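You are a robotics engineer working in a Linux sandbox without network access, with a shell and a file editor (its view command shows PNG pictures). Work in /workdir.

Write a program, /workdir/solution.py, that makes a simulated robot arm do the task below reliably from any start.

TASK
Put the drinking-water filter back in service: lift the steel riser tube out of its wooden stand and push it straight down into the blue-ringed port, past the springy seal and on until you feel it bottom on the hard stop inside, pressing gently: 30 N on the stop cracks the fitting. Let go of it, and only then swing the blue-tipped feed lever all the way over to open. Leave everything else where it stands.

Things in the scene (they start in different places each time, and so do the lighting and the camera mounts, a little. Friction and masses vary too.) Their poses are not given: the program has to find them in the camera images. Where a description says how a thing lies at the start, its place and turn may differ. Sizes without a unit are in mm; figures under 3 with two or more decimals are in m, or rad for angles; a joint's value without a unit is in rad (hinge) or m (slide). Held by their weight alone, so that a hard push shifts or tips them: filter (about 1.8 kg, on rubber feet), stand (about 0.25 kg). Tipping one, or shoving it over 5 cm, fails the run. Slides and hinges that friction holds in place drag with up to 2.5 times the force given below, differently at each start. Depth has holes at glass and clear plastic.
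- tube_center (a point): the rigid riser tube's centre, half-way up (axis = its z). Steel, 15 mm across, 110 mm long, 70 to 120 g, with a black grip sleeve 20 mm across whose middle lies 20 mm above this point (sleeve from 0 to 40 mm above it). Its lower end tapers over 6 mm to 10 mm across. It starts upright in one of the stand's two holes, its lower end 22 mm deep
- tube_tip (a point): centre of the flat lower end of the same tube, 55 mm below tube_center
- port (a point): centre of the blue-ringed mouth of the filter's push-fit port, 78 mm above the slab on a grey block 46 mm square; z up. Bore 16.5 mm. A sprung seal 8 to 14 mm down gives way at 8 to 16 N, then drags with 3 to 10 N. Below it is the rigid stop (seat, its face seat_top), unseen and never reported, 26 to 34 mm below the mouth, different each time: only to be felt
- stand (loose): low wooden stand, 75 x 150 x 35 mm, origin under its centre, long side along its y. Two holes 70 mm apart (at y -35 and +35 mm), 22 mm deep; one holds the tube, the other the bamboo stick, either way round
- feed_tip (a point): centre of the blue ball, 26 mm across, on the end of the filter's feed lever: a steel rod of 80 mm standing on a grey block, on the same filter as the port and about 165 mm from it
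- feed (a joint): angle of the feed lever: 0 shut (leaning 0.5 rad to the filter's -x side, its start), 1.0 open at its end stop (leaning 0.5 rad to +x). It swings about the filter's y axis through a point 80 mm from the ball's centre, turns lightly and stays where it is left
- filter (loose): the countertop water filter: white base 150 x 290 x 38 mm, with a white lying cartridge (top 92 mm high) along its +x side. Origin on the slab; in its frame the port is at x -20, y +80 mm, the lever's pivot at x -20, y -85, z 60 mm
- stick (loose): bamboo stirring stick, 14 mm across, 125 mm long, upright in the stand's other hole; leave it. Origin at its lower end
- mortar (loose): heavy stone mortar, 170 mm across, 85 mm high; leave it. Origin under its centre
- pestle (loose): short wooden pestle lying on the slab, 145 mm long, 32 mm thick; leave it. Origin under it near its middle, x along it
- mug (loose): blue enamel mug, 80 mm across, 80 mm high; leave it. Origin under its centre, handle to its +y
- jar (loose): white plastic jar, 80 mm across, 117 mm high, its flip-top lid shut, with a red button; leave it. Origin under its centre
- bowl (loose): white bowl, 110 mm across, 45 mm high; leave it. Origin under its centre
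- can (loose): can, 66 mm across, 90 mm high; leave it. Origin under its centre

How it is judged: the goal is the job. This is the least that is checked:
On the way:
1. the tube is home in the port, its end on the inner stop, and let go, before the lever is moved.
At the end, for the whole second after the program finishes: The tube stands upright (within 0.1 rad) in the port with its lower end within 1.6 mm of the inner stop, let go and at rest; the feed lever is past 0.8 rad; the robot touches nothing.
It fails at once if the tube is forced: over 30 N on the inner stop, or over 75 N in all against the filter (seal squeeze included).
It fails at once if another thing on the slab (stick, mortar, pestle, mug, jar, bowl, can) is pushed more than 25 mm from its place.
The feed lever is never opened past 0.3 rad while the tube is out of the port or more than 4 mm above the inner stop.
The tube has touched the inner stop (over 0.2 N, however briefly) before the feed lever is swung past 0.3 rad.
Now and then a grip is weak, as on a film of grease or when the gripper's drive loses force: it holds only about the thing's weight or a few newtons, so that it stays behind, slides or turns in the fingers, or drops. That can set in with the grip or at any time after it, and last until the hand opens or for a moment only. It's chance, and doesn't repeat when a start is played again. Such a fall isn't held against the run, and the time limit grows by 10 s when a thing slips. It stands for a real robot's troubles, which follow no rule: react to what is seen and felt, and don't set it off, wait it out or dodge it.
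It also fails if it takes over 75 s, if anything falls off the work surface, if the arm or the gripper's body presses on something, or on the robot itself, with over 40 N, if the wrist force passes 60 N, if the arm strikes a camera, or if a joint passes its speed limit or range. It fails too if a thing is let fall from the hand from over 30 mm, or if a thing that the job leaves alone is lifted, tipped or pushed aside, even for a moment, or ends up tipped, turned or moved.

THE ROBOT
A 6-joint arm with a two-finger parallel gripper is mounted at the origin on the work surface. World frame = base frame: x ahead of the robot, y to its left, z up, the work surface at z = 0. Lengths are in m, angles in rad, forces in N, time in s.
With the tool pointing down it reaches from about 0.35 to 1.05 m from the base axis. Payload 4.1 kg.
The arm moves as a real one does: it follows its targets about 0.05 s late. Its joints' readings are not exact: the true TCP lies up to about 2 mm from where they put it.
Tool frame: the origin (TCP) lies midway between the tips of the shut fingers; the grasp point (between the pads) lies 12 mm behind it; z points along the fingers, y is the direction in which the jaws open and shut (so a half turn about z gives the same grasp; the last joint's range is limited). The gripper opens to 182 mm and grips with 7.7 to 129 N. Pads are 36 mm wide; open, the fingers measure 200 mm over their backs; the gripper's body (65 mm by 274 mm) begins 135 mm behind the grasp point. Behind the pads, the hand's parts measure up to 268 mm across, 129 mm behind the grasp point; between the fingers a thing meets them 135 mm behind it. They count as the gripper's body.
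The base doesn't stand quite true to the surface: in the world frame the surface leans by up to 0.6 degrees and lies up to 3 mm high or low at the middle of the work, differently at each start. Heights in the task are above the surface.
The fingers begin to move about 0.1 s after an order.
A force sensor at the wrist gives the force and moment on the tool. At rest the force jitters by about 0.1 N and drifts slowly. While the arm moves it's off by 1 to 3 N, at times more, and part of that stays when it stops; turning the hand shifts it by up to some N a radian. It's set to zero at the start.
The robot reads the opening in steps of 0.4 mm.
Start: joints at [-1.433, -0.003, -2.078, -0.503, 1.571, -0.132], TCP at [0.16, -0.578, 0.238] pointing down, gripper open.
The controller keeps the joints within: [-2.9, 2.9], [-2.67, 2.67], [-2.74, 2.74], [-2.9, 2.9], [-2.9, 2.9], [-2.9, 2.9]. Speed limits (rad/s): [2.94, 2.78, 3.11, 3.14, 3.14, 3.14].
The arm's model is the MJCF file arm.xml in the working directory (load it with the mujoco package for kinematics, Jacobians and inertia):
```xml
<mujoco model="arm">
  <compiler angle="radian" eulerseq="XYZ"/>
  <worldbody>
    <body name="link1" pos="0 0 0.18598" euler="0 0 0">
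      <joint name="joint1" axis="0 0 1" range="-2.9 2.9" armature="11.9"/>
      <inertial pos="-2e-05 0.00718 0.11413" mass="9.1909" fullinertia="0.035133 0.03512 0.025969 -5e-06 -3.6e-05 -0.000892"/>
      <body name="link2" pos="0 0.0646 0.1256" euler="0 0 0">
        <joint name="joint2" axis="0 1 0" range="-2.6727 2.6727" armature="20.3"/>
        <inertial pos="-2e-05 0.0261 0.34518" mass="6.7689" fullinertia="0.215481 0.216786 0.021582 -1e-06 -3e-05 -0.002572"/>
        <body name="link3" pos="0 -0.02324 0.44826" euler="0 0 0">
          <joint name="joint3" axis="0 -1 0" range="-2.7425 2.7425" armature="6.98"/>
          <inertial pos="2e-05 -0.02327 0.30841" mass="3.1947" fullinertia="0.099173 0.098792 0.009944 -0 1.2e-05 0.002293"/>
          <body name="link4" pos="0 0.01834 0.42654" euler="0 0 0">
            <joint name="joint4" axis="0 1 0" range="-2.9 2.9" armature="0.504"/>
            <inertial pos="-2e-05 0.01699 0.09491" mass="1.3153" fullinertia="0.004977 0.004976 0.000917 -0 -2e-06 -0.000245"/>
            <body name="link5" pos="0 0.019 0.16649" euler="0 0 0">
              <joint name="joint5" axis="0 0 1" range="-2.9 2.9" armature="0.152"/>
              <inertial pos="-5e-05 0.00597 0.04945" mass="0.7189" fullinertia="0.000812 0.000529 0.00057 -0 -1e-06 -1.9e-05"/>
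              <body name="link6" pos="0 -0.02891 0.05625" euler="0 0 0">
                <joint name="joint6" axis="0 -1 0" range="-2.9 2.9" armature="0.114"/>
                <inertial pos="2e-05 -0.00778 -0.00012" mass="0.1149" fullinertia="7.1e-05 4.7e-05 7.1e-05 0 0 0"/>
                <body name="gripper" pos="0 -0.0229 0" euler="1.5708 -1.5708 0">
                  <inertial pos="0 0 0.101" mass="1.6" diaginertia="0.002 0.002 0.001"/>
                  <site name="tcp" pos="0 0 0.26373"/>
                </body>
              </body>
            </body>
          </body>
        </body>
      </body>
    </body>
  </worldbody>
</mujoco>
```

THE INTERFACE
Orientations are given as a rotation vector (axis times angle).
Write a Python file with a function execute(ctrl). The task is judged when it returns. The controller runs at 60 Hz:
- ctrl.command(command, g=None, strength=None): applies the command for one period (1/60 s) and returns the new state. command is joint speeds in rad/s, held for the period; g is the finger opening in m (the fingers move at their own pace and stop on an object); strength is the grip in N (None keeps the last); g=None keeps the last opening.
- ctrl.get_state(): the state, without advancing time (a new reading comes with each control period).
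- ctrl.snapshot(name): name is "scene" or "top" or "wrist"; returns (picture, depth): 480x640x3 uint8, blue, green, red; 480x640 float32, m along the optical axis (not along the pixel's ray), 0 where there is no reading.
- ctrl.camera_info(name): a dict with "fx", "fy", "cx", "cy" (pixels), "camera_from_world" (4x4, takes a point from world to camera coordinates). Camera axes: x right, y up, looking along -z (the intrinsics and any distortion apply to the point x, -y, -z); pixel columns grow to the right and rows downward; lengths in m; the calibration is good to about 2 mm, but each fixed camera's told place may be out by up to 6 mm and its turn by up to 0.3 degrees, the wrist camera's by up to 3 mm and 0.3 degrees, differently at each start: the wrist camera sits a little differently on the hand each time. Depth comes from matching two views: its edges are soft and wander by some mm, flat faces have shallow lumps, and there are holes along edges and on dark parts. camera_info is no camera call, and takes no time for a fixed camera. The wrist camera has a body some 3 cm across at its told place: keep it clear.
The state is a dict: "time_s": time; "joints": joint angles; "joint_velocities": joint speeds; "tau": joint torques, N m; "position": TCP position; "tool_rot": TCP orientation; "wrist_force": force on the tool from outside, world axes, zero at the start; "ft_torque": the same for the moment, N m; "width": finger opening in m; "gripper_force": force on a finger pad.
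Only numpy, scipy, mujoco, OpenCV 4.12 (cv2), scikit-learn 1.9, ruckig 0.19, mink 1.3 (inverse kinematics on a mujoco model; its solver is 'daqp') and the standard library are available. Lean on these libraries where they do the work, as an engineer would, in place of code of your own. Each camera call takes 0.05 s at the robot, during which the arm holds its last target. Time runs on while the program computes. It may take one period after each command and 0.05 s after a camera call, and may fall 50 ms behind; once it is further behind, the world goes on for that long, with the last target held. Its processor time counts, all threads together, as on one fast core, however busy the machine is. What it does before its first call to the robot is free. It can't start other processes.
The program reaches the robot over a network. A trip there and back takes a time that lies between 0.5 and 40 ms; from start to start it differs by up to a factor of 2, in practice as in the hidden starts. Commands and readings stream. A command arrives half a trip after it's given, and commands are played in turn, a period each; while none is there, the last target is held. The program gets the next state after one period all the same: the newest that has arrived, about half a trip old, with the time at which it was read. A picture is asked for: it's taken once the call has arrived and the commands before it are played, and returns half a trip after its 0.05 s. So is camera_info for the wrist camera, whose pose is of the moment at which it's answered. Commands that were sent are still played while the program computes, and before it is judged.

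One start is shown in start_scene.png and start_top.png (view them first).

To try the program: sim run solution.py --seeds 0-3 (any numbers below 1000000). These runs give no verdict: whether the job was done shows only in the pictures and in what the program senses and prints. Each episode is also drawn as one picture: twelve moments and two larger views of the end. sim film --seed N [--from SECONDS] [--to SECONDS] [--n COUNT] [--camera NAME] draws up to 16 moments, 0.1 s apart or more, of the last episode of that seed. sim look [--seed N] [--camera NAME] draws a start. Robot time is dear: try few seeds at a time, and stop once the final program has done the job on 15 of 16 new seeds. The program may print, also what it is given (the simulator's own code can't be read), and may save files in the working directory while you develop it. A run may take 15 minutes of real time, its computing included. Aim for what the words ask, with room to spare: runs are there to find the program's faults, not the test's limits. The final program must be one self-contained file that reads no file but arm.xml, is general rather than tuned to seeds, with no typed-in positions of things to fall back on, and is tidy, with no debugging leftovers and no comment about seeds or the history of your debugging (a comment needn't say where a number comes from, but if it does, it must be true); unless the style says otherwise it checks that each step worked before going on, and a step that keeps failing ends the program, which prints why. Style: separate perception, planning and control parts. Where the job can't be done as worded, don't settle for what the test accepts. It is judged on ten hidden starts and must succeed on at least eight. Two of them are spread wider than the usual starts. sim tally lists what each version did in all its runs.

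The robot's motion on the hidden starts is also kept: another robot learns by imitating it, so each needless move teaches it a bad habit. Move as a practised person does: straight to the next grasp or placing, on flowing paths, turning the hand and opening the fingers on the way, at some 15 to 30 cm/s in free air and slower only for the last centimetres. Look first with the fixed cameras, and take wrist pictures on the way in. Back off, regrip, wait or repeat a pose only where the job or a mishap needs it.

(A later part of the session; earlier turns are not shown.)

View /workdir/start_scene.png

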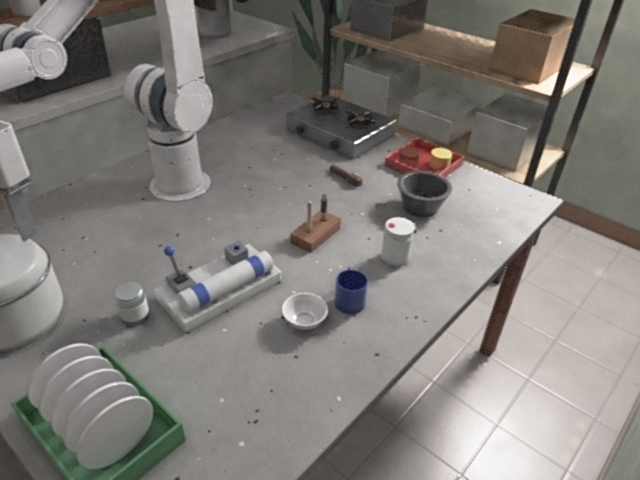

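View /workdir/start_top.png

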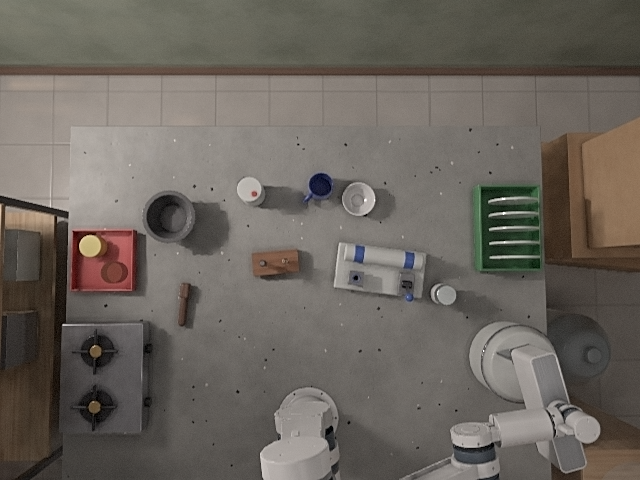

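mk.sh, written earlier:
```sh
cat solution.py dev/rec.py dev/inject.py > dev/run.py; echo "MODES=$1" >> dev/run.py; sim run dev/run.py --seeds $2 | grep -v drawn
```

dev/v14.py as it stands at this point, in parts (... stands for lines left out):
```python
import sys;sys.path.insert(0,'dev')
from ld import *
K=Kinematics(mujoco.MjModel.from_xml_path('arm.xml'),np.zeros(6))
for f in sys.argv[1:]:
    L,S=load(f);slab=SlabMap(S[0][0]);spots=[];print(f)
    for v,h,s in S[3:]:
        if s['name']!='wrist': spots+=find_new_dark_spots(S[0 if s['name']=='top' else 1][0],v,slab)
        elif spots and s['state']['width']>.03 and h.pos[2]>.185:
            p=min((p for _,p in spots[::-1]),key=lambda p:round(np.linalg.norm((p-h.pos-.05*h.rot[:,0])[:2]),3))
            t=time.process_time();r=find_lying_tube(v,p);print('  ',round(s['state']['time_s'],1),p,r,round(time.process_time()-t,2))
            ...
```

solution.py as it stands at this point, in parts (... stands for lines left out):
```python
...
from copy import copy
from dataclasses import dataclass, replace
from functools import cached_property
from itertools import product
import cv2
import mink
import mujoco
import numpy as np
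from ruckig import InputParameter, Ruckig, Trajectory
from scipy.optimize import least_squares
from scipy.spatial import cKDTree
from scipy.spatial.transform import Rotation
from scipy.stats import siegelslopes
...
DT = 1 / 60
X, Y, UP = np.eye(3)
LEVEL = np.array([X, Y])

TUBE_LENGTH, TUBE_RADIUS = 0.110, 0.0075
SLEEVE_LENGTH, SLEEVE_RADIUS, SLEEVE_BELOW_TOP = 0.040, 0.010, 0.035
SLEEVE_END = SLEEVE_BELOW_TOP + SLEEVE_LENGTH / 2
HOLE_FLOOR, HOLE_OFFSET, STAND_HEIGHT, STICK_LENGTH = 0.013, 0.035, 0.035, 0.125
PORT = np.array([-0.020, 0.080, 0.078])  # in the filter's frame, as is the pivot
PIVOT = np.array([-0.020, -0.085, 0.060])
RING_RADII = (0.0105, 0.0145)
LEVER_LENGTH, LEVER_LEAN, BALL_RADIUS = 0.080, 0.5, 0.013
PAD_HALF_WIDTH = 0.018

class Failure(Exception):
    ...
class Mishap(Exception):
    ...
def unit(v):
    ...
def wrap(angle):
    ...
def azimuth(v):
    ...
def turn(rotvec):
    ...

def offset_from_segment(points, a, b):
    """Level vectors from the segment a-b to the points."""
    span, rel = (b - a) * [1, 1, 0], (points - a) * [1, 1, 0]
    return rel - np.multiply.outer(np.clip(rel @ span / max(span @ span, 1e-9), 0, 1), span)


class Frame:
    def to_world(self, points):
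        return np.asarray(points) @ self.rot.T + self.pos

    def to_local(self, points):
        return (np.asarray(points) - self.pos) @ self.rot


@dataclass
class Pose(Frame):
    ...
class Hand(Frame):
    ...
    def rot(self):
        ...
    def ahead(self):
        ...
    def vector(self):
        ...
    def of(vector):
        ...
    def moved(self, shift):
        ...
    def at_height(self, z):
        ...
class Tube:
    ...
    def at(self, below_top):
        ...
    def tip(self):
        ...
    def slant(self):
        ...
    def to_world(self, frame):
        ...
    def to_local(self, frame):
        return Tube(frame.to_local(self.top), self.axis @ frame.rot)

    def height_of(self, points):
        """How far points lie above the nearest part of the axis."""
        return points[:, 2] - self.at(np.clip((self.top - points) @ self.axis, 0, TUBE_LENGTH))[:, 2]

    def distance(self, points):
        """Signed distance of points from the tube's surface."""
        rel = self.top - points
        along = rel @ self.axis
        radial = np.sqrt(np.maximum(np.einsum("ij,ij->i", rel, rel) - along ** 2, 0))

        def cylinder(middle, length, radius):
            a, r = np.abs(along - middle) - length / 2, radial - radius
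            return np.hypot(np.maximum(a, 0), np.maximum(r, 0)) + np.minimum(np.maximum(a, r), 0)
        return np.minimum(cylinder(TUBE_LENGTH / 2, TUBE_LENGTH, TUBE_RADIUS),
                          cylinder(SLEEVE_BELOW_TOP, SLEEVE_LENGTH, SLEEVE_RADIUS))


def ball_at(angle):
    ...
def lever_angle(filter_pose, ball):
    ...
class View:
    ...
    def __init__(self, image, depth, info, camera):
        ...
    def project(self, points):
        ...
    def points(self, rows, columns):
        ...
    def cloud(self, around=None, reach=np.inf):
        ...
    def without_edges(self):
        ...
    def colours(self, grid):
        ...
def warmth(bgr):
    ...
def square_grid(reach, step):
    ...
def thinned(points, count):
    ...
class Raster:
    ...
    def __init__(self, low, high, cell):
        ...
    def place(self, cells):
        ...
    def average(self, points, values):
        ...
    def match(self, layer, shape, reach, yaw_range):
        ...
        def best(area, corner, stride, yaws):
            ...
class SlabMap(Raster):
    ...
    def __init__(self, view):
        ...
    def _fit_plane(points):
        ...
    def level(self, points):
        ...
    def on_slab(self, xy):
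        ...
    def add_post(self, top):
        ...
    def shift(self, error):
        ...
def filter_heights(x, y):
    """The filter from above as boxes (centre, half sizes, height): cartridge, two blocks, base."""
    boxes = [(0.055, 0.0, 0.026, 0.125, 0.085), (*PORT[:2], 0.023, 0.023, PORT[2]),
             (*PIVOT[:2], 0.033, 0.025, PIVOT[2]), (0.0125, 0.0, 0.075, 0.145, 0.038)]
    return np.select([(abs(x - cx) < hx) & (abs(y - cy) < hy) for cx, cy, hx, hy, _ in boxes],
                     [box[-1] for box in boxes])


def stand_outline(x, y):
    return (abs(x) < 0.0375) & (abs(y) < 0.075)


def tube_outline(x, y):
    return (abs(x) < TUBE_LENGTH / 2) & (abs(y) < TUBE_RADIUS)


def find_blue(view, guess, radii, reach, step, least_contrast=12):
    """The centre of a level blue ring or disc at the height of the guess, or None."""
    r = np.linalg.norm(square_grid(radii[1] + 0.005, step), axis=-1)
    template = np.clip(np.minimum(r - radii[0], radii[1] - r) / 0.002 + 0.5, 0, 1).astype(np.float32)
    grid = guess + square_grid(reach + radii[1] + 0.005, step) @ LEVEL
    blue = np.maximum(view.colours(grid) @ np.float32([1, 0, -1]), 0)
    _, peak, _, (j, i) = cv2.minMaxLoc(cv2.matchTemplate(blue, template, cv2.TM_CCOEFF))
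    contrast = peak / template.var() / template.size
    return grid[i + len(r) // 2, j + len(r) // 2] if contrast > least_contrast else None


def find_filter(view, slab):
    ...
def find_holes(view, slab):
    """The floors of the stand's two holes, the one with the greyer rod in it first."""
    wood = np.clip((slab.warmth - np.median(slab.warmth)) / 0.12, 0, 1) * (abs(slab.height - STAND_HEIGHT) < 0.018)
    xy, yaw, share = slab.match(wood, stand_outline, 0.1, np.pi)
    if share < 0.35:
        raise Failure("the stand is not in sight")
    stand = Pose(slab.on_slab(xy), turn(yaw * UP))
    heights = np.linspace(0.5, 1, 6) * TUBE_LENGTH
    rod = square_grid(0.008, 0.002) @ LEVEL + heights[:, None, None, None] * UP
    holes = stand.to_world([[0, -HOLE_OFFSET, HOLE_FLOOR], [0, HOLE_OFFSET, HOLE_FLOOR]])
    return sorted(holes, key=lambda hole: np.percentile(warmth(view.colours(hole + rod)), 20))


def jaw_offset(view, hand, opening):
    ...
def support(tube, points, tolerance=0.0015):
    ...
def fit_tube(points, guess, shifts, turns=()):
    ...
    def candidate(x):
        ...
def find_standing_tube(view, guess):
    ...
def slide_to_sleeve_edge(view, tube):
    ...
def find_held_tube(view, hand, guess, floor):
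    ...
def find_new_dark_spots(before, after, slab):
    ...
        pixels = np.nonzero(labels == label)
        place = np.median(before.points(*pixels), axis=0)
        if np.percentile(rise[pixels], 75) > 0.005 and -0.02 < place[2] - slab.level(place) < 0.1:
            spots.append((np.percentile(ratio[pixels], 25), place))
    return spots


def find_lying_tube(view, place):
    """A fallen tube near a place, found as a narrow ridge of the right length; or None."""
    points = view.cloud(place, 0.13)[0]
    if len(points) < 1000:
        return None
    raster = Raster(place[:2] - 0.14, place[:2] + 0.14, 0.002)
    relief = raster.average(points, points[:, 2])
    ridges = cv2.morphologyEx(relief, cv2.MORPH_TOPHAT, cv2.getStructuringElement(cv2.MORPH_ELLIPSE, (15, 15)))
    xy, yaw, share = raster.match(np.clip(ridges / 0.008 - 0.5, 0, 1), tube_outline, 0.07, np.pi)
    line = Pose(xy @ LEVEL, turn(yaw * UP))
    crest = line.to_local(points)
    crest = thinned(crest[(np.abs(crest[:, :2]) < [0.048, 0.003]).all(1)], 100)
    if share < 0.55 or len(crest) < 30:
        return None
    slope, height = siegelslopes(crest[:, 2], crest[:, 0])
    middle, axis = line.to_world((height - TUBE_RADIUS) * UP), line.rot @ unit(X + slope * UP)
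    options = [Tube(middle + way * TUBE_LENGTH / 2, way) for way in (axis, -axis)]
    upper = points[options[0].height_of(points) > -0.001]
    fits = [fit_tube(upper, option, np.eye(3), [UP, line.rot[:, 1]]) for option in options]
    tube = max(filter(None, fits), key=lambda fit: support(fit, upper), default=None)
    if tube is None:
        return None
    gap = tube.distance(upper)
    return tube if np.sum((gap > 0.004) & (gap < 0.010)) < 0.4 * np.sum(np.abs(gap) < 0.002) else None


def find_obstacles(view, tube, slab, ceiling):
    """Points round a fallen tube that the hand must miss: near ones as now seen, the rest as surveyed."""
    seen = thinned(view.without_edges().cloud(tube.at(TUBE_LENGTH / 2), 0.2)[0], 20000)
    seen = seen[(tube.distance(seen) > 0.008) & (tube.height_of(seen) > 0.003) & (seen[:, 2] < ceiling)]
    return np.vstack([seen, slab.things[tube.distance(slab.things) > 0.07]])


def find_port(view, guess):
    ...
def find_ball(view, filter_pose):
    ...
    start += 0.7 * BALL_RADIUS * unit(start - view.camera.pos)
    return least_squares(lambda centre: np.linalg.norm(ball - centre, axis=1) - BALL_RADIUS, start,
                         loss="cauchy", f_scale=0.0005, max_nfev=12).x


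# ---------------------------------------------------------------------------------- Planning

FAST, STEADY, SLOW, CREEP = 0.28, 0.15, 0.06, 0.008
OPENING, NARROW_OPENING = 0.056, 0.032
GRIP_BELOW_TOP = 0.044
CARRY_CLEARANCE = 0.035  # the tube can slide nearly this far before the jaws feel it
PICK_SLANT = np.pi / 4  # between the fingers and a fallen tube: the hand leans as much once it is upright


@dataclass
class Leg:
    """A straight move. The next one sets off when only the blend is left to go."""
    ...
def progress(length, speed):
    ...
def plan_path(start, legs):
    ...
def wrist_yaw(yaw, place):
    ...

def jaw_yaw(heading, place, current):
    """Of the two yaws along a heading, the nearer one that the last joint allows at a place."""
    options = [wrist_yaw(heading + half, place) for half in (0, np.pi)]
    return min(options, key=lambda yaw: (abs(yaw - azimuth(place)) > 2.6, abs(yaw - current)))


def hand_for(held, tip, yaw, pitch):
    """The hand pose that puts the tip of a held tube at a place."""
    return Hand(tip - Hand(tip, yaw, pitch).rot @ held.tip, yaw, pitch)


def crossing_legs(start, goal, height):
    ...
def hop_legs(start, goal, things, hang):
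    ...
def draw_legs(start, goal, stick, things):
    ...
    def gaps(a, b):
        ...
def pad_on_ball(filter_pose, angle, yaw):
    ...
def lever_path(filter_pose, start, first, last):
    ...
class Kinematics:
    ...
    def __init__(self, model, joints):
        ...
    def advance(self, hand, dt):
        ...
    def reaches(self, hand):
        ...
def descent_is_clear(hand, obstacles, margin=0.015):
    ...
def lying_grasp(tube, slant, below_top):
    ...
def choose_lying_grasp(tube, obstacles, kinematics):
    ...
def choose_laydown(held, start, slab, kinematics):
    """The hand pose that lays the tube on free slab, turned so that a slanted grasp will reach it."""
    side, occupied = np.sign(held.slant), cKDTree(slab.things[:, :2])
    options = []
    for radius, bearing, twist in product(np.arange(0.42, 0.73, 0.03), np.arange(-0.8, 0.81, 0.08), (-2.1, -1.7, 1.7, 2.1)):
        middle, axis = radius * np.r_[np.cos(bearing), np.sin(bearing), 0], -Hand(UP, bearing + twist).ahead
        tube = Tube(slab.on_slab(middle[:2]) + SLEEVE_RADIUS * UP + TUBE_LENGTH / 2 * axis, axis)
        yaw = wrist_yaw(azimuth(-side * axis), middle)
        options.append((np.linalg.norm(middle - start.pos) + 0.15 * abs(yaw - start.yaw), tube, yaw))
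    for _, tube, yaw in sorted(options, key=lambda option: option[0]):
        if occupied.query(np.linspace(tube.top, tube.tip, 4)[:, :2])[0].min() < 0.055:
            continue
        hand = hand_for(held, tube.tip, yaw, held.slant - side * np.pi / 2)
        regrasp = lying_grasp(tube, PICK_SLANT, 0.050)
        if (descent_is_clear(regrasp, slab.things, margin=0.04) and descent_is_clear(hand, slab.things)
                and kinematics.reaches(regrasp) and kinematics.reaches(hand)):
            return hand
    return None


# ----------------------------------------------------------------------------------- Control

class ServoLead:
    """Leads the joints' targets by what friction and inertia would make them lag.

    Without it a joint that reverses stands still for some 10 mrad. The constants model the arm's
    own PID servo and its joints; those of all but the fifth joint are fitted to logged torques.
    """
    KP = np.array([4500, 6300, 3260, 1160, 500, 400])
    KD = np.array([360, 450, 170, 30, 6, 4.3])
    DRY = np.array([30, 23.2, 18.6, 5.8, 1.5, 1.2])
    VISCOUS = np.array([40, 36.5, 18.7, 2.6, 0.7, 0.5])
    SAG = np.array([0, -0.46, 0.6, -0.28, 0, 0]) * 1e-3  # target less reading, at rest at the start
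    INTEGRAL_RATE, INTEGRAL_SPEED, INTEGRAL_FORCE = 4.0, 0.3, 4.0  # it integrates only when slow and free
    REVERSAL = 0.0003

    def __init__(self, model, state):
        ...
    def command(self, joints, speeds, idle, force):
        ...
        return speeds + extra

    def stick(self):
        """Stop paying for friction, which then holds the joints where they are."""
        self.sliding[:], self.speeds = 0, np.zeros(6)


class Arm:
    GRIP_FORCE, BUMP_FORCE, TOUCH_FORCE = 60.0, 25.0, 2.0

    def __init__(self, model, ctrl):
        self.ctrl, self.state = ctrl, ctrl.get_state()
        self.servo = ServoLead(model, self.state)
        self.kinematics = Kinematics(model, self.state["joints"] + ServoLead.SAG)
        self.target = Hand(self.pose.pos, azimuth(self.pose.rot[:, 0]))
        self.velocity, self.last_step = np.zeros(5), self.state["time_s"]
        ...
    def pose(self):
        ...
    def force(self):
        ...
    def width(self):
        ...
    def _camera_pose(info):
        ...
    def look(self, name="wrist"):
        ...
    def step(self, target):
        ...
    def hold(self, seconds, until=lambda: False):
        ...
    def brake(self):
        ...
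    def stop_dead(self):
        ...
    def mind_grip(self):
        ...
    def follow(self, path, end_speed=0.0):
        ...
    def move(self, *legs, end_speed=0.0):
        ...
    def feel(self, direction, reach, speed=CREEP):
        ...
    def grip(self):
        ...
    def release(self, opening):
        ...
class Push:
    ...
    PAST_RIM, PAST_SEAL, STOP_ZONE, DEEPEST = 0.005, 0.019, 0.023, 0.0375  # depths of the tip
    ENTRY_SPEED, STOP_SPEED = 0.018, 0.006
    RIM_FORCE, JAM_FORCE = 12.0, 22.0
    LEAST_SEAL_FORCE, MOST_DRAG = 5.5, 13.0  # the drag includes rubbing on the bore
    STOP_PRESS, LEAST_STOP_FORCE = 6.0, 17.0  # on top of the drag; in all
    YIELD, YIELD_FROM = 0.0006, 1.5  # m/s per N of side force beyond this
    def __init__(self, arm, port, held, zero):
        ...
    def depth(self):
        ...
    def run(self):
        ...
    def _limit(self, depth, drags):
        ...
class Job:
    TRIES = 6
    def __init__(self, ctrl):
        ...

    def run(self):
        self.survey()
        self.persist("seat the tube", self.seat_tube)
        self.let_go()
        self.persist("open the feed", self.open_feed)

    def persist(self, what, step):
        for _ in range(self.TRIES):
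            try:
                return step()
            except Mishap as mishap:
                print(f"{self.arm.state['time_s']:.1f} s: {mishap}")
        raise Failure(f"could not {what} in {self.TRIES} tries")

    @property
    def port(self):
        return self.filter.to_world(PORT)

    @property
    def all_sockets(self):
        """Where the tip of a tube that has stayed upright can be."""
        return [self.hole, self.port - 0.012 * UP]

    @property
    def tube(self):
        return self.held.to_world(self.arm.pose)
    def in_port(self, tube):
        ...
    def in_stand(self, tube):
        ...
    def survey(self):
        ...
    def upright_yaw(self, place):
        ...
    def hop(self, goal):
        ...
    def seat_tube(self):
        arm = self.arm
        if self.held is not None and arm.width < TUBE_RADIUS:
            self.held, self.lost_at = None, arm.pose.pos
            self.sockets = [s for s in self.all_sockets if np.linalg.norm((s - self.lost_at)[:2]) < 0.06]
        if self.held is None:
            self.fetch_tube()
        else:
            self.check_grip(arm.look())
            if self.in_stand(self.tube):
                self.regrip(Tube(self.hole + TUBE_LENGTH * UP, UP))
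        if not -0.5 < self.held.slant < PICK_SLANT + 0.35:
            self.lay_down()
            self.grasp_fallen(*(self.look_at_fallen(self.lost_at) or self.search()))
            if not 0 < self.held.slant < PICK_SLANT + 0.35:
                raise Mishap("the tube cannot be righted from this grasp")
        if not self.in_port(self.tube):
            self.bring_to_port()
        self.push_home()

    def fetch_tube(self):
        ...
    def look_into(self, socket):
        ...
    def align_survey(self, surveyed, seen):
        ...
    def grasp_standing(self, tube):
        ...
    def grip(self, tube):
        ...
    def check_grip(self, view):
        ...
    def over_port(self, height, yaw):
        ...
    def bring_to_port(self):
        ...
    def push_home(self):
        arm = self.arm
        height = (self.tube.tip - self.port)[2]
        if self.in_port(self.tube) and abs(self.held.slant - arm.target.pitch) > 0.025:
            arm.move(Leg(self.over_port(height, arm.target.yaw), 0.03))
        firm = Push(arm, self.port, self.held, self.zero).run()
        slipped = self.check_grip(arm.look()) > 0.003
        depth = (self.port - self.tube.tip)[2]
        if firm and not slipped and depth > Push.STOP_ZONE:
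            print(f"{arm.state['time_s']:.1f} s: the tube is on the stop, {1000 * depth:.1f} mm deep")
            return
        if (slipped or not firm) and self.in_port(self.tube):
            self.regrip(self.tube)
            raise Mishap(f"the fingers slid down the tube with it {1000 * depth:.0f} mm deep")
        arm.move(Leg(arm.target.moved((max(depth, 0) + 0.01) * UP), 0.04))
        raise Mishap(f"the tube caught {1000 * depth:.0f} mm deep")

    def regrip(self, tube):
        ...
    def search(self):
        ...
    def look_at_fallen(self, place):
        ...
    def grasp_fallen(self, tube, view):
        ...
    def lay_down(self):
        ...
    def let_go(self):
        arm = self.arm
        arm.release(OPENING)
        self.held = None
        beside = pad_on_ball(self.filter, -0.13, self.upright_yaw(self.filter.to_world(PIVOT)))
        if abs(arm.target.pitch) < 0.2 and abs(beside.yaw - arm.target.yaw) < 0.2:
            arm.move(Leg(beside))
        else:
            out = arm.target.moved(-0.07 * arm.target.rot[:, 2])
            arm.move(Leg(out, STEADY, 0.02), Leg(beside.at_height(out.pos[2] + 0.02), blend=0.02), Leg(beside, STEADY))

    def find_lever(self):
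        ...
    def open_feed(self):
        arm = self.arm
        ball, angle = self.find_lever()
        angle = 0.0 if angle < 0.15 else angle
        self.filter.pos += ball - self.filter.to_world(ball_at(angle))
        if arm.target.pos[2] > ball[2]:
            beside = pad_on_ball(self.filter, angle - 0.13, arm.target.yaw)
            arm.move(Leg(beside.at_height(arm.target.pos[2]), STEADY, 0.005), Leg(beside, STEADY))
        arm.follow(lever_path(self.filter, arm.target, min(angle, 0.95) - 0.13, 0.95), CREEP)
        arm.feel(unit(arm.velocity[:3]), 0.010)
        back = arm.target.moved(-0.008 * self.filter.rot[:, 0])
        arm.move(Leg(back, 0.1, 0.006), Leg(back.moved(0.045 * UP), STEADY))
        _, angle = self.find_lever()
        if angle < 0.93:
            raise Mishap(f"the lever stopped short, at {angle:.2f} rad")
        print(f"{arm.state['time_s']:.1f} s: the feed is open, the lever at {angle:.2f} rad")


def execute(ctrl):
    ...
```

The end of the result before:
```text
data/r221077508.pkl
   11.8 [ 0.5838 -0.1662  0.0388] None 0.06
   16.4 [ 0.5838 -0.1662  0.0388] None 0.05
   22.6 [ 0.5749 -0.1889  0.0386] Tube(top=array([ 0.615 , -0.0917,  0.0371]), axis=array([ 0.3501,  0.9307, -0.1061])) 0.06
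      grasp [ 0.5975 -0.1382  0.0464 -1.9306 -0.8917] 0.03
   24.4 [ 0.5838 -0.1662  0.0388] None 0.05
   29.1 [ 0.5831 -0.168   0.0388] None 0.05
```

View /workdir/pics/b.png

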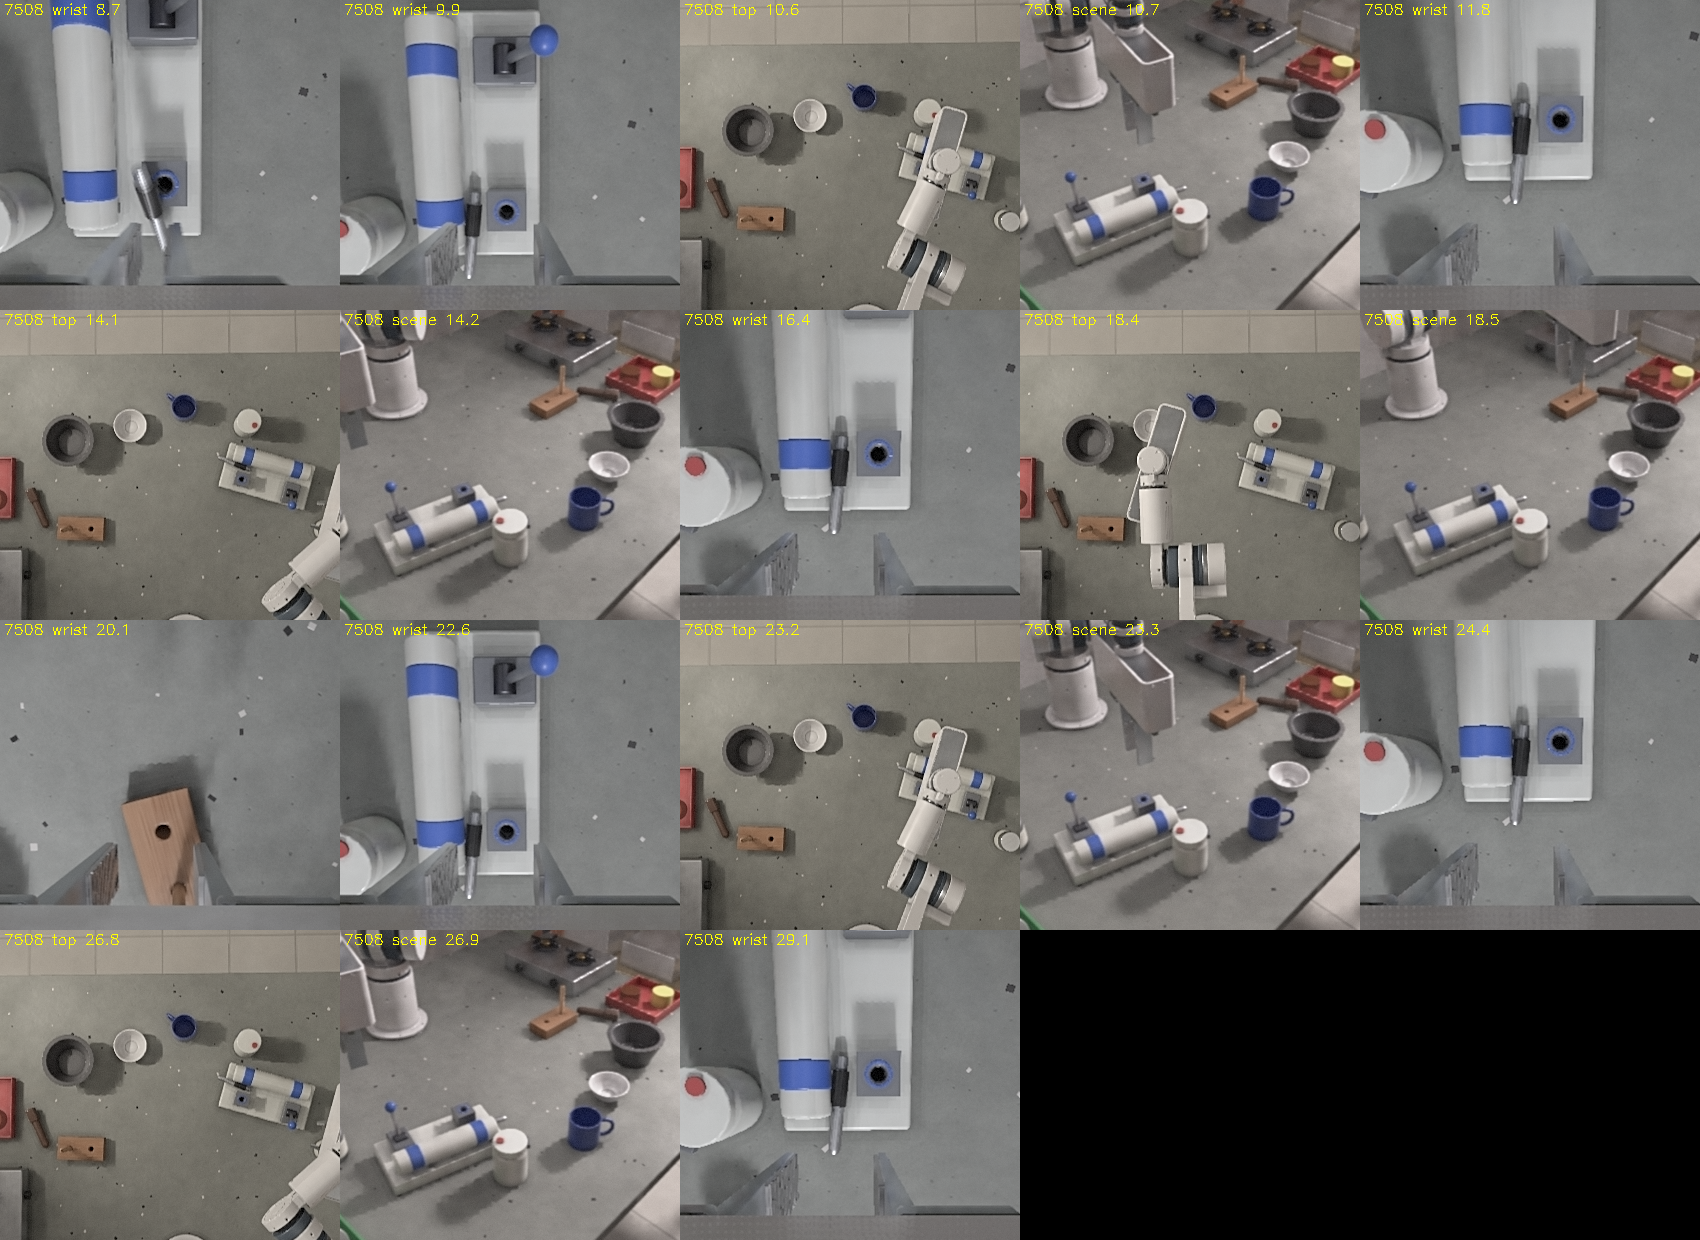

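```bash
cd /workdir; python - <<'E'
exec(open('dev/ed.py').read())
between("def tube_outline","def find_blue(","")
between("def stand_outline","def find_blue(",'''def rectangle(size_x, size_y):
    return lambda x, y: (abs(x) < size_x / 2) & (abs(y) < size_y / 2)


''')
rep("slab.match(wood, stand_outline, 0.1, np.pi)","slab.match(wood, rectangle(*STAND_SIZE[:2]), 0.1, np.pi)")
rep("abs(slab.height - STAND_HEIGHT) < 0.018","abs(slab.height - STAND_SIZE[2]) < 0.018")
rep("HOLE_FLOOR, HOLE_OFFSET, STAND_HEIGHT, STICK_LENGTH = 0.013, 0.035, 0.035, 0.125","STAND_SIZE, HOLE_FLOOR, HOLE_OFFSET, STICK_LENGTH = (0.075, 0.150, 0.035), 0.013, 0.035, 0.125")
between("def find_lying_tube","def find_obstacles",'''def tubes_along(points, line, length, below_top):
    """Fits of the tube, either way round, to a bar seen from above whose middle is so far below the top."""
    crest = line.to_local(points)
    crest = thinned(crest[(np.abs(crest[:, :2]) < [0.43 * length, 0.003]).all(1)], 100)
    if len(crest) < 30:
        return
    slope, height = siegelslopes(crest[:, 2], crest[:, 0])
    middle, axis = line.to_world((height - SLEEVE_RADIUS) * UP), line.rot @ unit(X + slope * UP)
    for way in (axis, -axis):
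        tube = Tube(middle + below_top * way, way)
        for _ in range(2):
            tube = tube and fit_tube(tube.level_with(points), tube, np.eye(3), [UP, line.rot[:, 1]])
        if tube:
            yield tube


def find_lying_tube(view, place):
    """A fallen tube near a place, found as a narrow ridge or by its black sleeve; or None."""
    points, colours = view.cloud(place, 0.13)
    if len(points) < 1000:
        return None
    raster = Raster(place[:2] - 0.14, place[:2] + 0.14, 0.002)
    disc = cv2.getStructuringElement(cv2.MORPH_ELLIPSE, (15, 15))
    ridges = cv2.morphologyEx(raster.average(points, points[:, 2]), cv2.MORPH_TOPHAT, disc)
    darkness = -raster.average(points, np.log((colours.max(1) + 10) / np.median(colours)))
    cues = [(ridges / 0.008 - 0.5, TUBE_LENGTH, TUBE_LENGTH / 2), (darkness, SLEEVE_LENGTH, SLEEVE_BELOW_TOP)]
    best, most = None, 0.0
    for layer, length, below_top in cues:
        xy, yaw, _ = raster.match(np.clip(layer, 0, 1), rectangle(length, 2 * TUBE_RADIUS), length / 2 + 0.015, np.pi)
        for tube in tubes_along(points, Pose(xy @ LEVEL, turn(yaw * UP)), length, below_top):
            upper = tube.level_with(points)
            gap = tube.distance(upper)
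            on, beside = upper[np.abs(gap) < 0.002], upper[(gap > 0.004) & (gap < 0.010)]
            stretches_seen = np.count_nonzero(np.histogram((tube.top - on) @ tube.axis, 11, (0, TUBE_LENGTH))[0] > 15)
            if stretches_seen >= 9 and len(beside) < 0.4 * len(on) and support(tube, upper) > most:
                best, most = tube, support(tube, upper)
    return best


''')
rep('''    def distance(self, points):''','''    def level_with(self, points):
        """The points at the height of a lying tube's upper half."""
        return points[np.abs(self.height_of(points) - 0.006) < 0.007]

    def distance(self, points):''')
rep('''    for radius, bearing, twist in product(np.arange(0.42, 0.73, 0.03), np.arange(-0.8, 0.81, 0.08), (-2.1, -1.7, 1.7, 2.1)):
''','''    radii, bearings, twists = np.arange(0.42, 0.73, 0.03), np.arange(-0.8, 0.81, 0.08), (-2.1, -1.7, 1.7, 2.1)
    for radius, bearing, twist in product(radii, bearings, twists):
''')
save()
E
cat >> dev/v14.py <<'E'
            if '-f' in FL:
                rng=np.random.default_rng(1)
                for _ in range(8):
                    q=find_lying_tube(v,np.r_[h.pos[:2]+.08*h.rot[:2,0]+rng.uniform(-.2,.2,2),.02])
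                    if q and (not r or np.linalg.norm(q.top-r.top)>.008):print('      OTHER',q)
E
sed -i 's/^for f in sys.argv\[1:\]:/FL=sys.argv\nfor f in [a for a in sys.argv[1:] if a!="-f"]:/' dev/v14.py
OMP_NUM_THREADS=1 python dev/v14.py -f data/r221077508.pkl data/r220034269.pkl data/r220053314.pkl data/r220155966.pkl data/r220406737.pkl data/r220429145.pkl data/r220507243.pkl data/r221051704.pkl data/r2196*.pkl data/r219791168.pkl
```

```text
data/r221077508.pkl
   11.8 [ 0.5838 -0.1662  0.0388] Tube(top=array([ 0.57  , -0.2115,  0.0453]), axis=array([-0.3817, -0.9242,  0.0125])) 0.09
      grasp [ 0.6035 -0.1301  0.0342  1.1792  0.    ] 0.04
   16.4 [ 0.5838 -0.1662  0.0388] Tube(top=array([ 0.5701, -0.211 ,  0.0453]), axis=array([-0.3723, -0.928 ,  0.0138])) 0.09
      grasp [ 0.6029 -0.1293  0.0341  1.1893  0.    ] 0.04
   22.6 [ 0.5749 -0.1889  0.0386] Tube(top=array([ 0.5693, -0.211 ,  0.0447]), axis=array([-0.3615, -0.9323,  0.0133])) 0.11
      grasp [ 0.5953 -0.1439  0.0338  1.2009  0.    ] 0.05
   24.4 [ 0.5838 -0.1662  0.0388] Tube(top=array([ 0.5702, -0.2115,  0.0457]), axis=array([-0.3767, -0.9262,  0.0193])) 0.09
      grasp [ 0.6033 -0.13    0.034   1.1845  0.    ] 0.04
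   29.1 [ 0.5831 -0.168   0.0388] Tube(top=array([ 0.5698, -0.2126,  0.045 ]), axis=array([-0.3697, -0.9291,  0.0101])) 0.1
      grasp [ 0.6023 -0.1309  0.0341  1.1921  0.    ] 0.04
data/r220034269.pkl
   9.1 [ 0.6352  0.0887 -0.0067] Tube(top=array([0.7041, 0.0338, 0.0107]), axis=array([ 0.4046, -0.9143,  0.017 ])) 0.12
      grasp [0.6912 0.063  0.0001 1.9874 0.    ] 0.03
   14.0 [ 0.697   0.0801 -0.0041] Tube(top=array([0.7029, 0.0337, 0.0106]), axis=array([ 0.3892, -0.9211,  0.0121])) 0.13
      grasp [0.6905 0.0631 0.0002 1.9706 0.    ] 0.03
   21.1 [0.6546 0.1406 0.0014] Tube(top=array([0.705 , 0.0333, 0.011 ]), axis=array([ 0.4073, -0.9132,  0.0099])) 0.12
      grasp [0.6919 0.0626 0.0007 1.9904 0.    ] 0.03
   24.2 [ 0.6455  0.0831 -0.0007] None 0.1
   26.3 [ 0.6949  0.0835 -0.0046] Tube(top=array([0.7035, 0.033 , 0.0105]), axis=array([ 0.3921, -0.9199,  0.0067])) 0.12
      grasp [0.691  0.0625 0.0002 1.9737 0.    ] 0.03
      OTHER Tube(top=array([0.6997, 0.0424, 0.0102]), axis=array([ 0.3925, -0.9198,  0.0049]))
   27.3 [0.656  0.1394 0.0013] Tube(top=array([0.7039, 0.0331, 0.0112]), axis=array([ 0.3924, -0.9197,  0.0158])) 0.13
      grasp [0.6913 0.0626 0.0007 1.9741 0.    ] 0.03
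   38.6 [ 0.6455  0.0831 -0.0007] None 0.11
   40.7 [ 0.6947  0.0836 -0.0047] Tube(top=array([0.7035, 0.033 , 0.0103]), axis=array([ 0.3945, -0.9189,  0.0057])) 0.09
      grasp [0.6909 0.0624 0.0001 1.9763 0.    ] 0.02
      OTHER Tube(top=array([0.7011, 0.043 , 0.0096]), axis=array([ 0.4207, -0.9071, -0.0103]))
data/r220053314.pkl
   9.4 [0.6532 0.018  0.0422] Tube(top=array([ 0.6884, -0.0045,  0.049 ]), axis=array([ 0.9854, -0.1702, -0.0002])) 0.11
      grasp [ 0.6016  0.0105  0.039  -0.171   0.    ] 0.04
data/r220155966.pkl
   16.9 [ 0.5792 -0.155   0.0353] Tube(top=array([ 0.5712, -0.1898,  0.0445]), axis=array([-0.3173, -0.9483,  0.0057])) 0.1
      grasp [ 0.5915 -0.1291  0.0341  1.248   0.    ] 0.04
   27.1 [ 0.6058 -0.041  -0.0115] Tube(top=array([ 0.607 , -0.0587,  0.005 ]), axis=array([ 0.1236, -0.9923,  0.0063])) 0.13
      grasp [ 0.6008 -0.0091  0.0073  1.6947 -0.7791] 0.02
   28.1 [ 0.5513  0.0005 -0.0045] Tube(top=array([ 0.6077, -0.0599,  0.0054]), axis=array([ 0.1371, -0.9905,  0.0082])) 0.14
      grasp [ 0.6009 -0.0104  0.0076  1.7083 -0.7772] 0.02
      OTHER Tube(top=array([ 0.6014, -0.1381,  0.0236]), axis=array([ 0.997 , -0.0249, -0.0726]))
   29.4 [ 0.5251 -0.1642  0.062 ] None 0.14
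      OTHER Tube(top=array([ 0.605 , -0.0578,  0.0043]), axis=array([ 0.124 , -0.9922,  0.0101]))
   33.4 [ 0.5832 -0.0181 -0.0012] Tube(top=array([ 0.6057, -0.06  ,  0.006 ]), axis=array([ 0.1175, -0.9929,  0.0181])) 0.13
      grasp [ 0.5999 -0.0103  0.0076  1.6886 -0.7673] 0.02
   40.4 [ 0.5792 -0.155   0.0353] None 0.12
      OTHER Tube(top=array([ 0.6039, -0.0589,  0.0041]), axis=array([ 0.1147, -0.9933,  0.0107]))
      OTHER Tube(top=array([ 0.604 , -0.0596,  0.0044]), axis=array([ 0.1213, -0.9925,  0.0132]))
      OTHER Tube(top=array([ 0.6037, -0.0588,  0.0041]), axis=array([ 0.112 , -0.9937,  0.0091]))
   42.1 [ 0.5928 -0.0306 -0.0111] Tube(top=array([ 0.6053, -0.0604,  0.0056]), axis=array([ 0.1121, -0.9936,  0.0152])) 0.12
      grasp [ 0.5997 -0.0107  0.0074  1.6832 -0.7702] 0.02
data/r220406737.pkl
   9.4 [ 0.5792  0.0799 -0.0031] Tube(top=array([ 0.5745, -0.0018,  0.0488]), axis=array([-0.0997, -0.9104,  0.4015])) 0.13
      grasp [ 0.5795  0.0437  0.0253  1.4618 -0.3722] 0.02
data/r220429145.pkl
   11.8 [ 0.5756 -0.1687  0.0366] Tube(top=array([ 0.5703, -0.2098,  0.0452]), axis=array([-0.2306, -0.973 ,  0.0127])) 0.1
      grasp [ 0.5887 -0.132   0.0342  1.3381  0.    ] 0.04
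data/r220507243.pkl
   9.7 [0.6532 0.0174 0.0422] Tube(top=array([ 0.6852, -0.0027,  0.049 ]), axis=array([ 0.9891, -0.1473, -0.0024])) 0.13
      grasp [ 0.5982  0.0103  0.0392 -0.1478  0.    ] 0.04
   19.9 [0.6532 0.0174 0.0422] None 0.09
      OTHER Tube(top=array([0.5668, 0.1866, 0.0109]), axis=array([ 0.795 , -0.6066, -0.0055]))
      OTHER Tube(top=array([0.5666, 0.1867, 0.0109]), axis=array([ 0.7948, -0.6069, -0.0037]))
   27.2 [0.536  0.2236 0.0085] Tube(top=array([0.5703, 0.1842, 0.0116]), axis=array([ 0.8092, -0.5876,  0.0014])) 0.14
      grasp [0.538  0.2077 0.0016 2.5136 0.    ] 0.03
   32.9 [0.536  0.2236 0.0085] Tube(top=array([0.5699, 0.1841, 0.0115]), axis=array([ 0.8032, -0.5957,  0.0006])) 0.13
      grasp [0.5442 0.2031 0.0015 2.5035 0.    ] 0.03
   38.5 [0.536  0.2236 0.0085] Tube(top=array([0.5697, 0.1836, 0.0115]), axis=array([ 0.797 , -0.604 ,  0.0019])) 0.11
      grasp [0.5442 0.2029 0.0015 2.4931 0.    ] 0.02
data/r221051704.pkl
   9.7 [0.6533 0.018  0.0423] Tube(top=array([ 0.6887, -0.002 ,  0.049 ]), axis=array([ 0.9911, -0.1334, -0.0021])) 0.11
      grasp [ 0.6015  0.0098  0.0392 -0.1338  0.    ] 0.04
   20.5 [0.6533 0.018  0.0423] None 0.0
      OTHER Tube(top=array([0.4216, 0.2483, 0.0129]), axis=array([ 0.6926, -0.7213,  0.0015]))
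      OTHER Tube(top=array([0.4003, 0.2707, 0.0157]), axis=array([ 0.6919, -0.7143,  0.1046]))
      OTHER Tube(top=array([0.4214, 0.2484, 0.0129]), axis=array([ 0.6935, -0.7204,  0.0007]))
data/r219604112.pkl
   12.7 [0.4541 0.1077 0.0007] Tube(top=array([0.4637, 0.0709, 0.0151]), axis=array([ 0.3698, -0.9291,  0.0055])) 0.11
      grasp [ 0.4453  0.1174  0.0175  1.9496 -0.7799] 0.02
data/r219610906.pkl
   11.0 [0.5377 0.1068 0.0043] None 0.0
      OTHER Tube(top=array([ 0.4738, -0.623 ,  0.052 ]), axis=array([-0.0509,  0.9986,  0.0145]))
      OTHER Tube(top=array([ 0.6512, -0.5485,  0.0481]), axis=array([-0.9965,  0.083 ,  0.0055]))
      OTHER Tube(top=array([ 0.5979, -0.5842, -0.0057]), axis=array([-0.068 ,  0.9976, -0.0104]))
      OTHER Tube(top=array([ 0.4743, -0.5613,  0.0473]), axis=array([-0.0365,  0.9981, -0.0491]))
   16.1 [0.5544 0.0883 0.0027] Tube(top=array([0.571 , 0.0591, 0.011 ]), axis=array([ 0.585 , -0.8111,  0.0034])) 0.1
      grasp [ 0.5441  0.0964  0.0107  2.1956 -0.582 ] 0.02
data/r219791168.pkl
   8.6 [0.543  0.0502 0.0033] Tube(top=array([0.5511, 0.0271, 0.0144]), axis=array([ 0.3399, -0.9404,  0.0053])) 0.11
      grasp [ 0.5341  0.0741  0.0168  1.9176 -0.7801] 0.02
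   19.4 [0.543  0.0502 0.0033] None 0.09
   21.6 [0.5424 0.0573 0.0057] Tube(top=array([0.5508, 0.0267, 0.0143]), axis=array([ 0.3217, -0.9468,  0.001 ])) 0.11
      grasp [ 0.5348  0.074   0.017   1.8984 -0.7844] 0.02
```

```bash
cd /workdir; python - <<'E'
exec(open('dev/ed.py').read())
between("    best, most = None, 0.0\n","def find_obstacles",'''    fits = []
    for layer, length, below_top in cues:
        xy, yaw, _ = raster.match(np.clip(layer, 0, 1), rectangle(length, 2 * TUBE_RADIUS), length / 2 + 0.015, np.pi)
        fits += tubes_along(points, Pose(xy @ LEVEL, turn(yaw * UP)), length, below_top)
    fits = [tube for tube in fits if looks_like_tube(view, tube, tube.level_with(points))]
    return max(fits, key=lambda tube: support(tube, tube.level_with(points)), default=None)


''')
rep("def find_lying_tube(",'''def looks_like_tube(view, tube, points):
    """Whether a fit shows along its length, stands free, and is dark where the sleeve should be."""
    gap = tube.distance(points)
    on = points[np.abs(gap) < 0.002]
    stations = (tube.top - on) @ tube.axis
    stretches_seen = np.count_nonzero(np.histogram(stations, 11, (0, TUBE_LENGTH))[0] > 15)
    if stretches_seen < 9 or np.sum((gap > 0.004) & (gap < 0.010)) > 0.4 * len(on):
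        return False
    brightness, sleeve = view.colours(on).sum(1), np.abs(stations - SLEEVE_BELOW_TOP) < SLEEVE_LENGTH / 2
    return np.median(brightness[sleeve]) < 0.75 * np.median(brightness[~sleeve])


def find_lying_tube(''')
between("    def persist(self","    @property\n    def port",'''    def persist(self, what, step):
        mishaps = []
        while True:
            try:
                return step()
            except Mishap as mishap:
                self.report(mishap)
                mishaps.append(str(mishap))
            if len(mishaps) == self.TRIES or mishaps[-self.REPEATS:].count(mishaps[-1]) == self.REPEATS:
                raise Failure(f"could not {what} in {len(mishaps)} tries: {mishaps[-1]}")

    def report(self, news):
        print(f"{self.arm.state['time_s']:.1f} s: {news}")

''')
rep("    TRIES = 6\n",'''    """The task, step by step. After a mishap a step starts again from how things then stand."""
    TRIES, REPEATS = 7, 4
''')
rep('''print(f"{arm.state['time_s']:.1f} s: the tube is on the stop,''','''self.report(f"the tube is on the stop,''')
rep('''print(f"{arm.state['time_s']:.1f} s: the feed is open,''','''self.report(f"the feed is open,''')
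rep('''class Arm:
''','''class Arm:
    """The robot: cameras, path tracking, the gripper and guarded moves."""
''')
rep('''class Frame:
''','''class Frame:
    """Anything with a position `pos` and a rotation matrix `rot`."""

''')
rep("    REVERSAL = 0.0003\n","    REVERSAL = 0.0003  # the joint travel over which friction builds up\n")
rep("FAST, STEADY, SLOW, CREEP = 0.28, 0.15, 0.06, 0.008\n","FAST, STEADY, SLOW, CREEP = 0.28, 0.15, 0.06, 0.008\n")
rep("CARRY_CLEARANCE = 0.035","LEVER_RUN_UP, LEVER_NEARLY_OPEN = 0.13, 0.95  # the pad starts this far behind the ball, and creeps from here\nCARRY_CLEARANCE = 0.035")
rep("pad_on_ball(self.filter, -0.13,","pad_on_ball(self.filter, -LEVER_RUN_UP,")
rep("angle - 0.13, arm.target.yaw","angle - LEVER_RUN_UP, arm.target.yaw")
rep("        arm.follow(lever_path(self.filter, arm.target, min(angle, 0.95) - 0.13, 0.95), CREEP)\n","        first = min(angle, LEVER_NEARLY_OPEN) - LEVER_RUN_UP\n        arm.follow(lever_path(self.filter, arm.target, first, LEVER_NEARLY_OPEN), CREEP)\n")
rep("        if angle < 0.93:","        if angle < LEVER_NEARLY_OPEN:")
rep('''        if not -0.5 < self.held.slant < PICK_SLANT + 0.35:
''','''        if not can_be_righted(self.held):
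''')
rep("            if not 0 < self.held.slant < PICK_SLANT + 0.35:","            if not can_be_righted(self.held):")
rep("def hand_for(",'''def can_be_righted(held):
    """Whether the hand can lean far enough to bring the tube upright, and still see the port."""
    return -0.5 < held.slant < PICK_SLANT + 0.35


def hand_for(''')
save()
E
awk 'length>120{print FNR": "length}' solution.py
OMP_NUM_THREADS=1 python dev/v14.py -f data/r221077508.pkl data/r220034269.pkl data/r220053314.pkl data/r220155966.pkl data/r220406737.pkl data/r220429145.pkl data/r220507243.pkl data/r221051704.pkl data/r2196*.pkl data/r219791168.pkl | grep -v grasp | cut -c1-110
sh dev/mk.sh "[('near',.09,14,.03)]" 11; sh dev/mk.sh "[('carry',.03,14,.03),('carry',.12,14,.03)]" 13-14
```

```text
data/r221077508.pkl
   11.8 [ 0.5838 -0.1662  0.0388] Tube(top=array([ 0.57  , -0.2115,  0.0453]), axis=array([-0.3817, -0.9242,  
   16.4 [ 0.5838 -0.1662  0.0388] Tube(top=array([ 0.5701, -0.211 ,  0.0453]), axis=array([-0.3723, -0.928 ,  
   22.6 [ 0.5749 -0.1889  0.0386] Tube(top=array([ 0.5693, -0.211 ,  0.0447]), axis=array([-0.3615, -0.9323,  
   24.4 [ 0.5838 -0.1662  0.0388] Tube(top=array([ 0.5702, -0.2115,  0.0457]), axis=array([-0.3767, -0.9262,  
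   29.1 [ 0.5831 -0.168   0.0388] Tube(top=array([ 0.5698, -0.2126,  0.045 ]), axis=array([-0.3697, -0.9291,  
data/r220034269.pkl
   9.1 [ 0.6352  0.0887 -0.0067] Tube(top=array([0.7041, 0.0338, 0.0107]), axis=array([ 0.4046, -0.9143,  0.01
   14.0 [ 0.697   0.0801 -0.0041] Tube(top=array([0.7029, 0.0337, 0.0106]), axis=array([ 0.3892, -0.9211,  0.0
   21.1 [0.6546 0.1406 0.0014] Tube(top=array([0.705 , 0.0333, 0.011 ]), axis=array([ 0.4073, -0.9132,  0.0099
   24.2 [ 0.6455  0.0831 -0.0007] None 0.09
   26.3 [ 0.6949  0.0835 -0.0046] Tube(top=array([0.7035, 0.033 , 0.0105]), axis=array([ 0.3921, -0.9199,  0.0
      OTHER Tube(top=array([0.6997, 0.0424, 0.0102]), axis=array([ 0.3925, -0.9198,  0.0049]))
   27.3 [0.656  0.1394 0.0013] Tube(top=array([0.7039, 0.0331, 0.0112]), axis=array([ 0.3924, -0.9197,  0.0158
   38.6 [ 0.6455  0.0831 -0.0007] None 0.11
   40.7 [ 0.6947  0.0836 -0.0047] Tube(top=array([0.7035, 0.033 , 0.0103]), axis=array([ 0.3945, -0.9189,  0.0
      OTHER Tube(top=array([0.7011, 0.043 , 0.0096]), axis=array([ 0.4207, -0.9071, -0.0103]))
data/r220053314.pkl
   9.4 [0.6532 0.018  0.0422] Tube(top=array([ 0.6884, -0.0045,  0.049 ]), axis=array([ 0.9854, -0.1702, -0.00
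data/r220155966.pkl
   16.9 [ 0.5792 -0.155   0.0353] Tube(top=array([ 0.5712, -0.1898,  0.0445]), axis=array([-0.3173, -0.9483,  
   27.1 [ 0.6058 -0.041  -0.0115] Tube(top=array([ 0.607 , -0.0587,  0.005 ]), axis=array([ 0.1236, -0.9923,  
   28.1 [ 0.5513  0.0005 -0.0045] Tube(top=array([ 0.6077, -0.0599,  0.0054]), axis=array([ 0.1371, -0.9905,  
   29.4 [ 0.5251 -0.1642  0.062 ] None 0.12
      OTHER Tube(top=array([ 0.605 , -0.0578,  0.0043]), axis=array([ 0.124 , -0.9922,  0.0101]))
   33.4 [ 0.5832 -0.0181 -0.0012] Tube(top=array([ 0.6057, -0.06  ,  0.006 ]), axis=array([ 0.1175, -0.9929,  
   40.4 [ 0.5792 -0.155   0.0353] None 0.11
      OTHER Tube(top=array([ 0.6039, -0.0589,  0.0041]), axis=array([ 0.1147, -0.9933,  0.0107]))
      OTHER Tube(top=array([ 0.604 , -0.0596,  0.0044]), axis=array([ 0.1213, -0.9925,  0.0132]))
      OTHER Tube(top=array([ 0.6037, -0.0588,  0.0041]), axis=array([ 0.112 , -0.9937,  0.0091]))
   42.1 [ 0.5928 -0.0306 -0.0111] Tube(top=array([ 0.6053, -0.0604,  0.0056]), axis=array([ 0.1121, -0.9936,  
data/r220406737.pkl
   9.4 [ 0.5792  0.0799 -0.0031] Tube(top=array([ 0.5745, -0.0018,  0.0488]), axis=array([-0.0997, -0.9104,  0
data/r220429145.pkl
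   11.8 [ 0.5756 -0.1687  0.0366] Tube(top=array([ 0.5703, -0.2098,  0.0452]), axis=array([-0.2306, -0.973 ,  
data/r220507243.pkl
   9.7 [0.6532 0.0174 0.0422] Tube(top=array([ 0.6852, -0.0027,  0.049 ]), axis=array([ 0.9891, -0.1473, -0.00
   19.9 [0.6532 0.0174 0.0422] None 0.09
      OTHER Tube(top=array([0.5668, 0.1866, 0.0109]), axis=array([ 0.795 , -0.6066, -0.0055]))
      OTHER Tube(top=array([0.5666, 0.1867, 0.0109]), axis=array([ 0.7948, -0.6069, -0.0037]))
   27.2 [0.536  0.2236 0.0085] Tube(top=array([0.5703, 0.1842, 0.0116]), axis=array([ 0.8092, -0.5876,  0.0014
   32.9 [0.536  0.2236 0.0085] Tube(top=array([0.5699, 0.1841, 0.0115]), axis=array([ 0.8032, -0.5957,  0.0006
   38.5 [0.536  0.2236 0.0085] Tube(top=array([0.5697, 0.1836, 0.0115]), axis=array([ 0.797 , -0.604 ,  0.0019
data/r221051704.pkl
   9.7 [0.6533 0.018  0.0423] Tube(top=array([ 0.6887, -0.002 ,  0.049 ]), axis=array([ 0.9911, -0.1334, -0.00
   20.5 [0.6533 0.018  0.0423] None 0.0
      OTHER Tube(top=array([0.4216, 0.2483, 0.0129]), axis=array([ 0.6926, -0.7213,  0.0015]))
      OTHER Tube(top=array([0.4214, 0.2484, 0.0129]), axis=array([ 0.6935, -0.7204,  0.0007]))
data/r219604112.pkl
   12.7 [0.4541 0.1077 0.0007] Tube(top=array([0.4637, 0.0709, 0.0151]), axis=array([ 0.3698, -0.9291,  0.0055
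data/r219610906.pkl
   11.0 [0.5377 0.1068 0.0043] None 0.0
   16.1 [0.5544 0.0883 0.0027] Tube(top=array([0.571 , 0.0591, 0.011 ]), axis=array([ 0.585 , -0.8111,  0.0034
data/r219791168.pkl
   8.6 [0.543  0.0502 0.0033] Tube(top=array([0.5511, 0.0271, 0.0144]), axis=array([ 0.3399, -0.9404,  0.0053]
   19.4 [0.543  0.0502 0.0033] None 0.11
   21.6 [0.5424 0.0573 0.0057] Tube(top=array([0.5508, 0.0267, 0.0143]), axis=array([ 0.3217, -0.9468,  0.001 
seed 11: ran (41.68 s, 0.42 s of it while the program computed)
  peaks (forces smoothed over 0.04 s; joint_speed as a share of its limit): {'wrist_N': 20.83, 'joint_speed': 0.5}
  printed:
    inject ('near', 0.09, 14, 0.03) 8.2
    8.9 s: the tube slipped in the fingers
    lying [ 0.568 -0.216  0.045] [-0.36 -0.93  0.02] grasp [ 0.602 -0.126  0.034  1.205  0.   ]
    lying [ 0.61  -0.009  0.005] [ 0.2  -0.98  0.01] grasp [ 0.6    0.04   0.007  1.771 -0.778]
    34.7 s: the tube is on the stop, 29.2 mm deep
    40.3 s: the feed is open, the lever at 1.00 rad
    saved /workdir/data/r221301190.pkl
1 run
seed 13: ran (40.04 s, 0.47 s of it while the program computed)
  peaks (forces smoothed over 0.04 s; joint_speed as a share of its limit): {'wrist_N': 18.98, 'joint_speed': 0.5}
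  printed:
    inject ('carry', 0.12, 14, 0.03) 7.25
    8.1 s: the tube slipped in the fingers
    lying [0.415 0.102 0.013] [-0.27 -0.96  0.01] grasp [0.424 0.133 0.003 1.298 0.   ]
    lying [0.442 0.127 0.012] [ 0.51 -0.86 -0.  ] grasp [ 0.416  0.17   0.014  2.105 -0.786]
    33.2 s: the tube is on the stop, 26.1 mm deep
    38.6 s: the feed is open, the lever at 1.00 rad
    saved /workdir/data/r221362878.pkl
seed 14: ran (38.68 s, 0.41 s of it while the program computed)
  peaks (forces smoothed over 0.04 s; joint_speed as a share of its limit): {'wrist_N': 21.8, 'joint_speed': 0.64}
  printed:
    inject ('carry', 0.03, 14, 0.03) 6.73
    7.6 s: the tube slipped in the fingers
    lying [0.511 0.037 0.011] [-0.53 -0.85  0.01] grasp [0.528 0.065 0.    1.015 0.   ]
    lying [0.518 0.027 0.009] [ 0.28 -0.96  0.02] grasp [ 0.504  0.075  0.011  1.855 -0.769]
    31.9 s: the tube is on the stop, 30.8 mm deep
    37.3 s: the feed is open, the lever at 0.99 rad
    saved /workdir/data/r221362251.pkl
2 run
```

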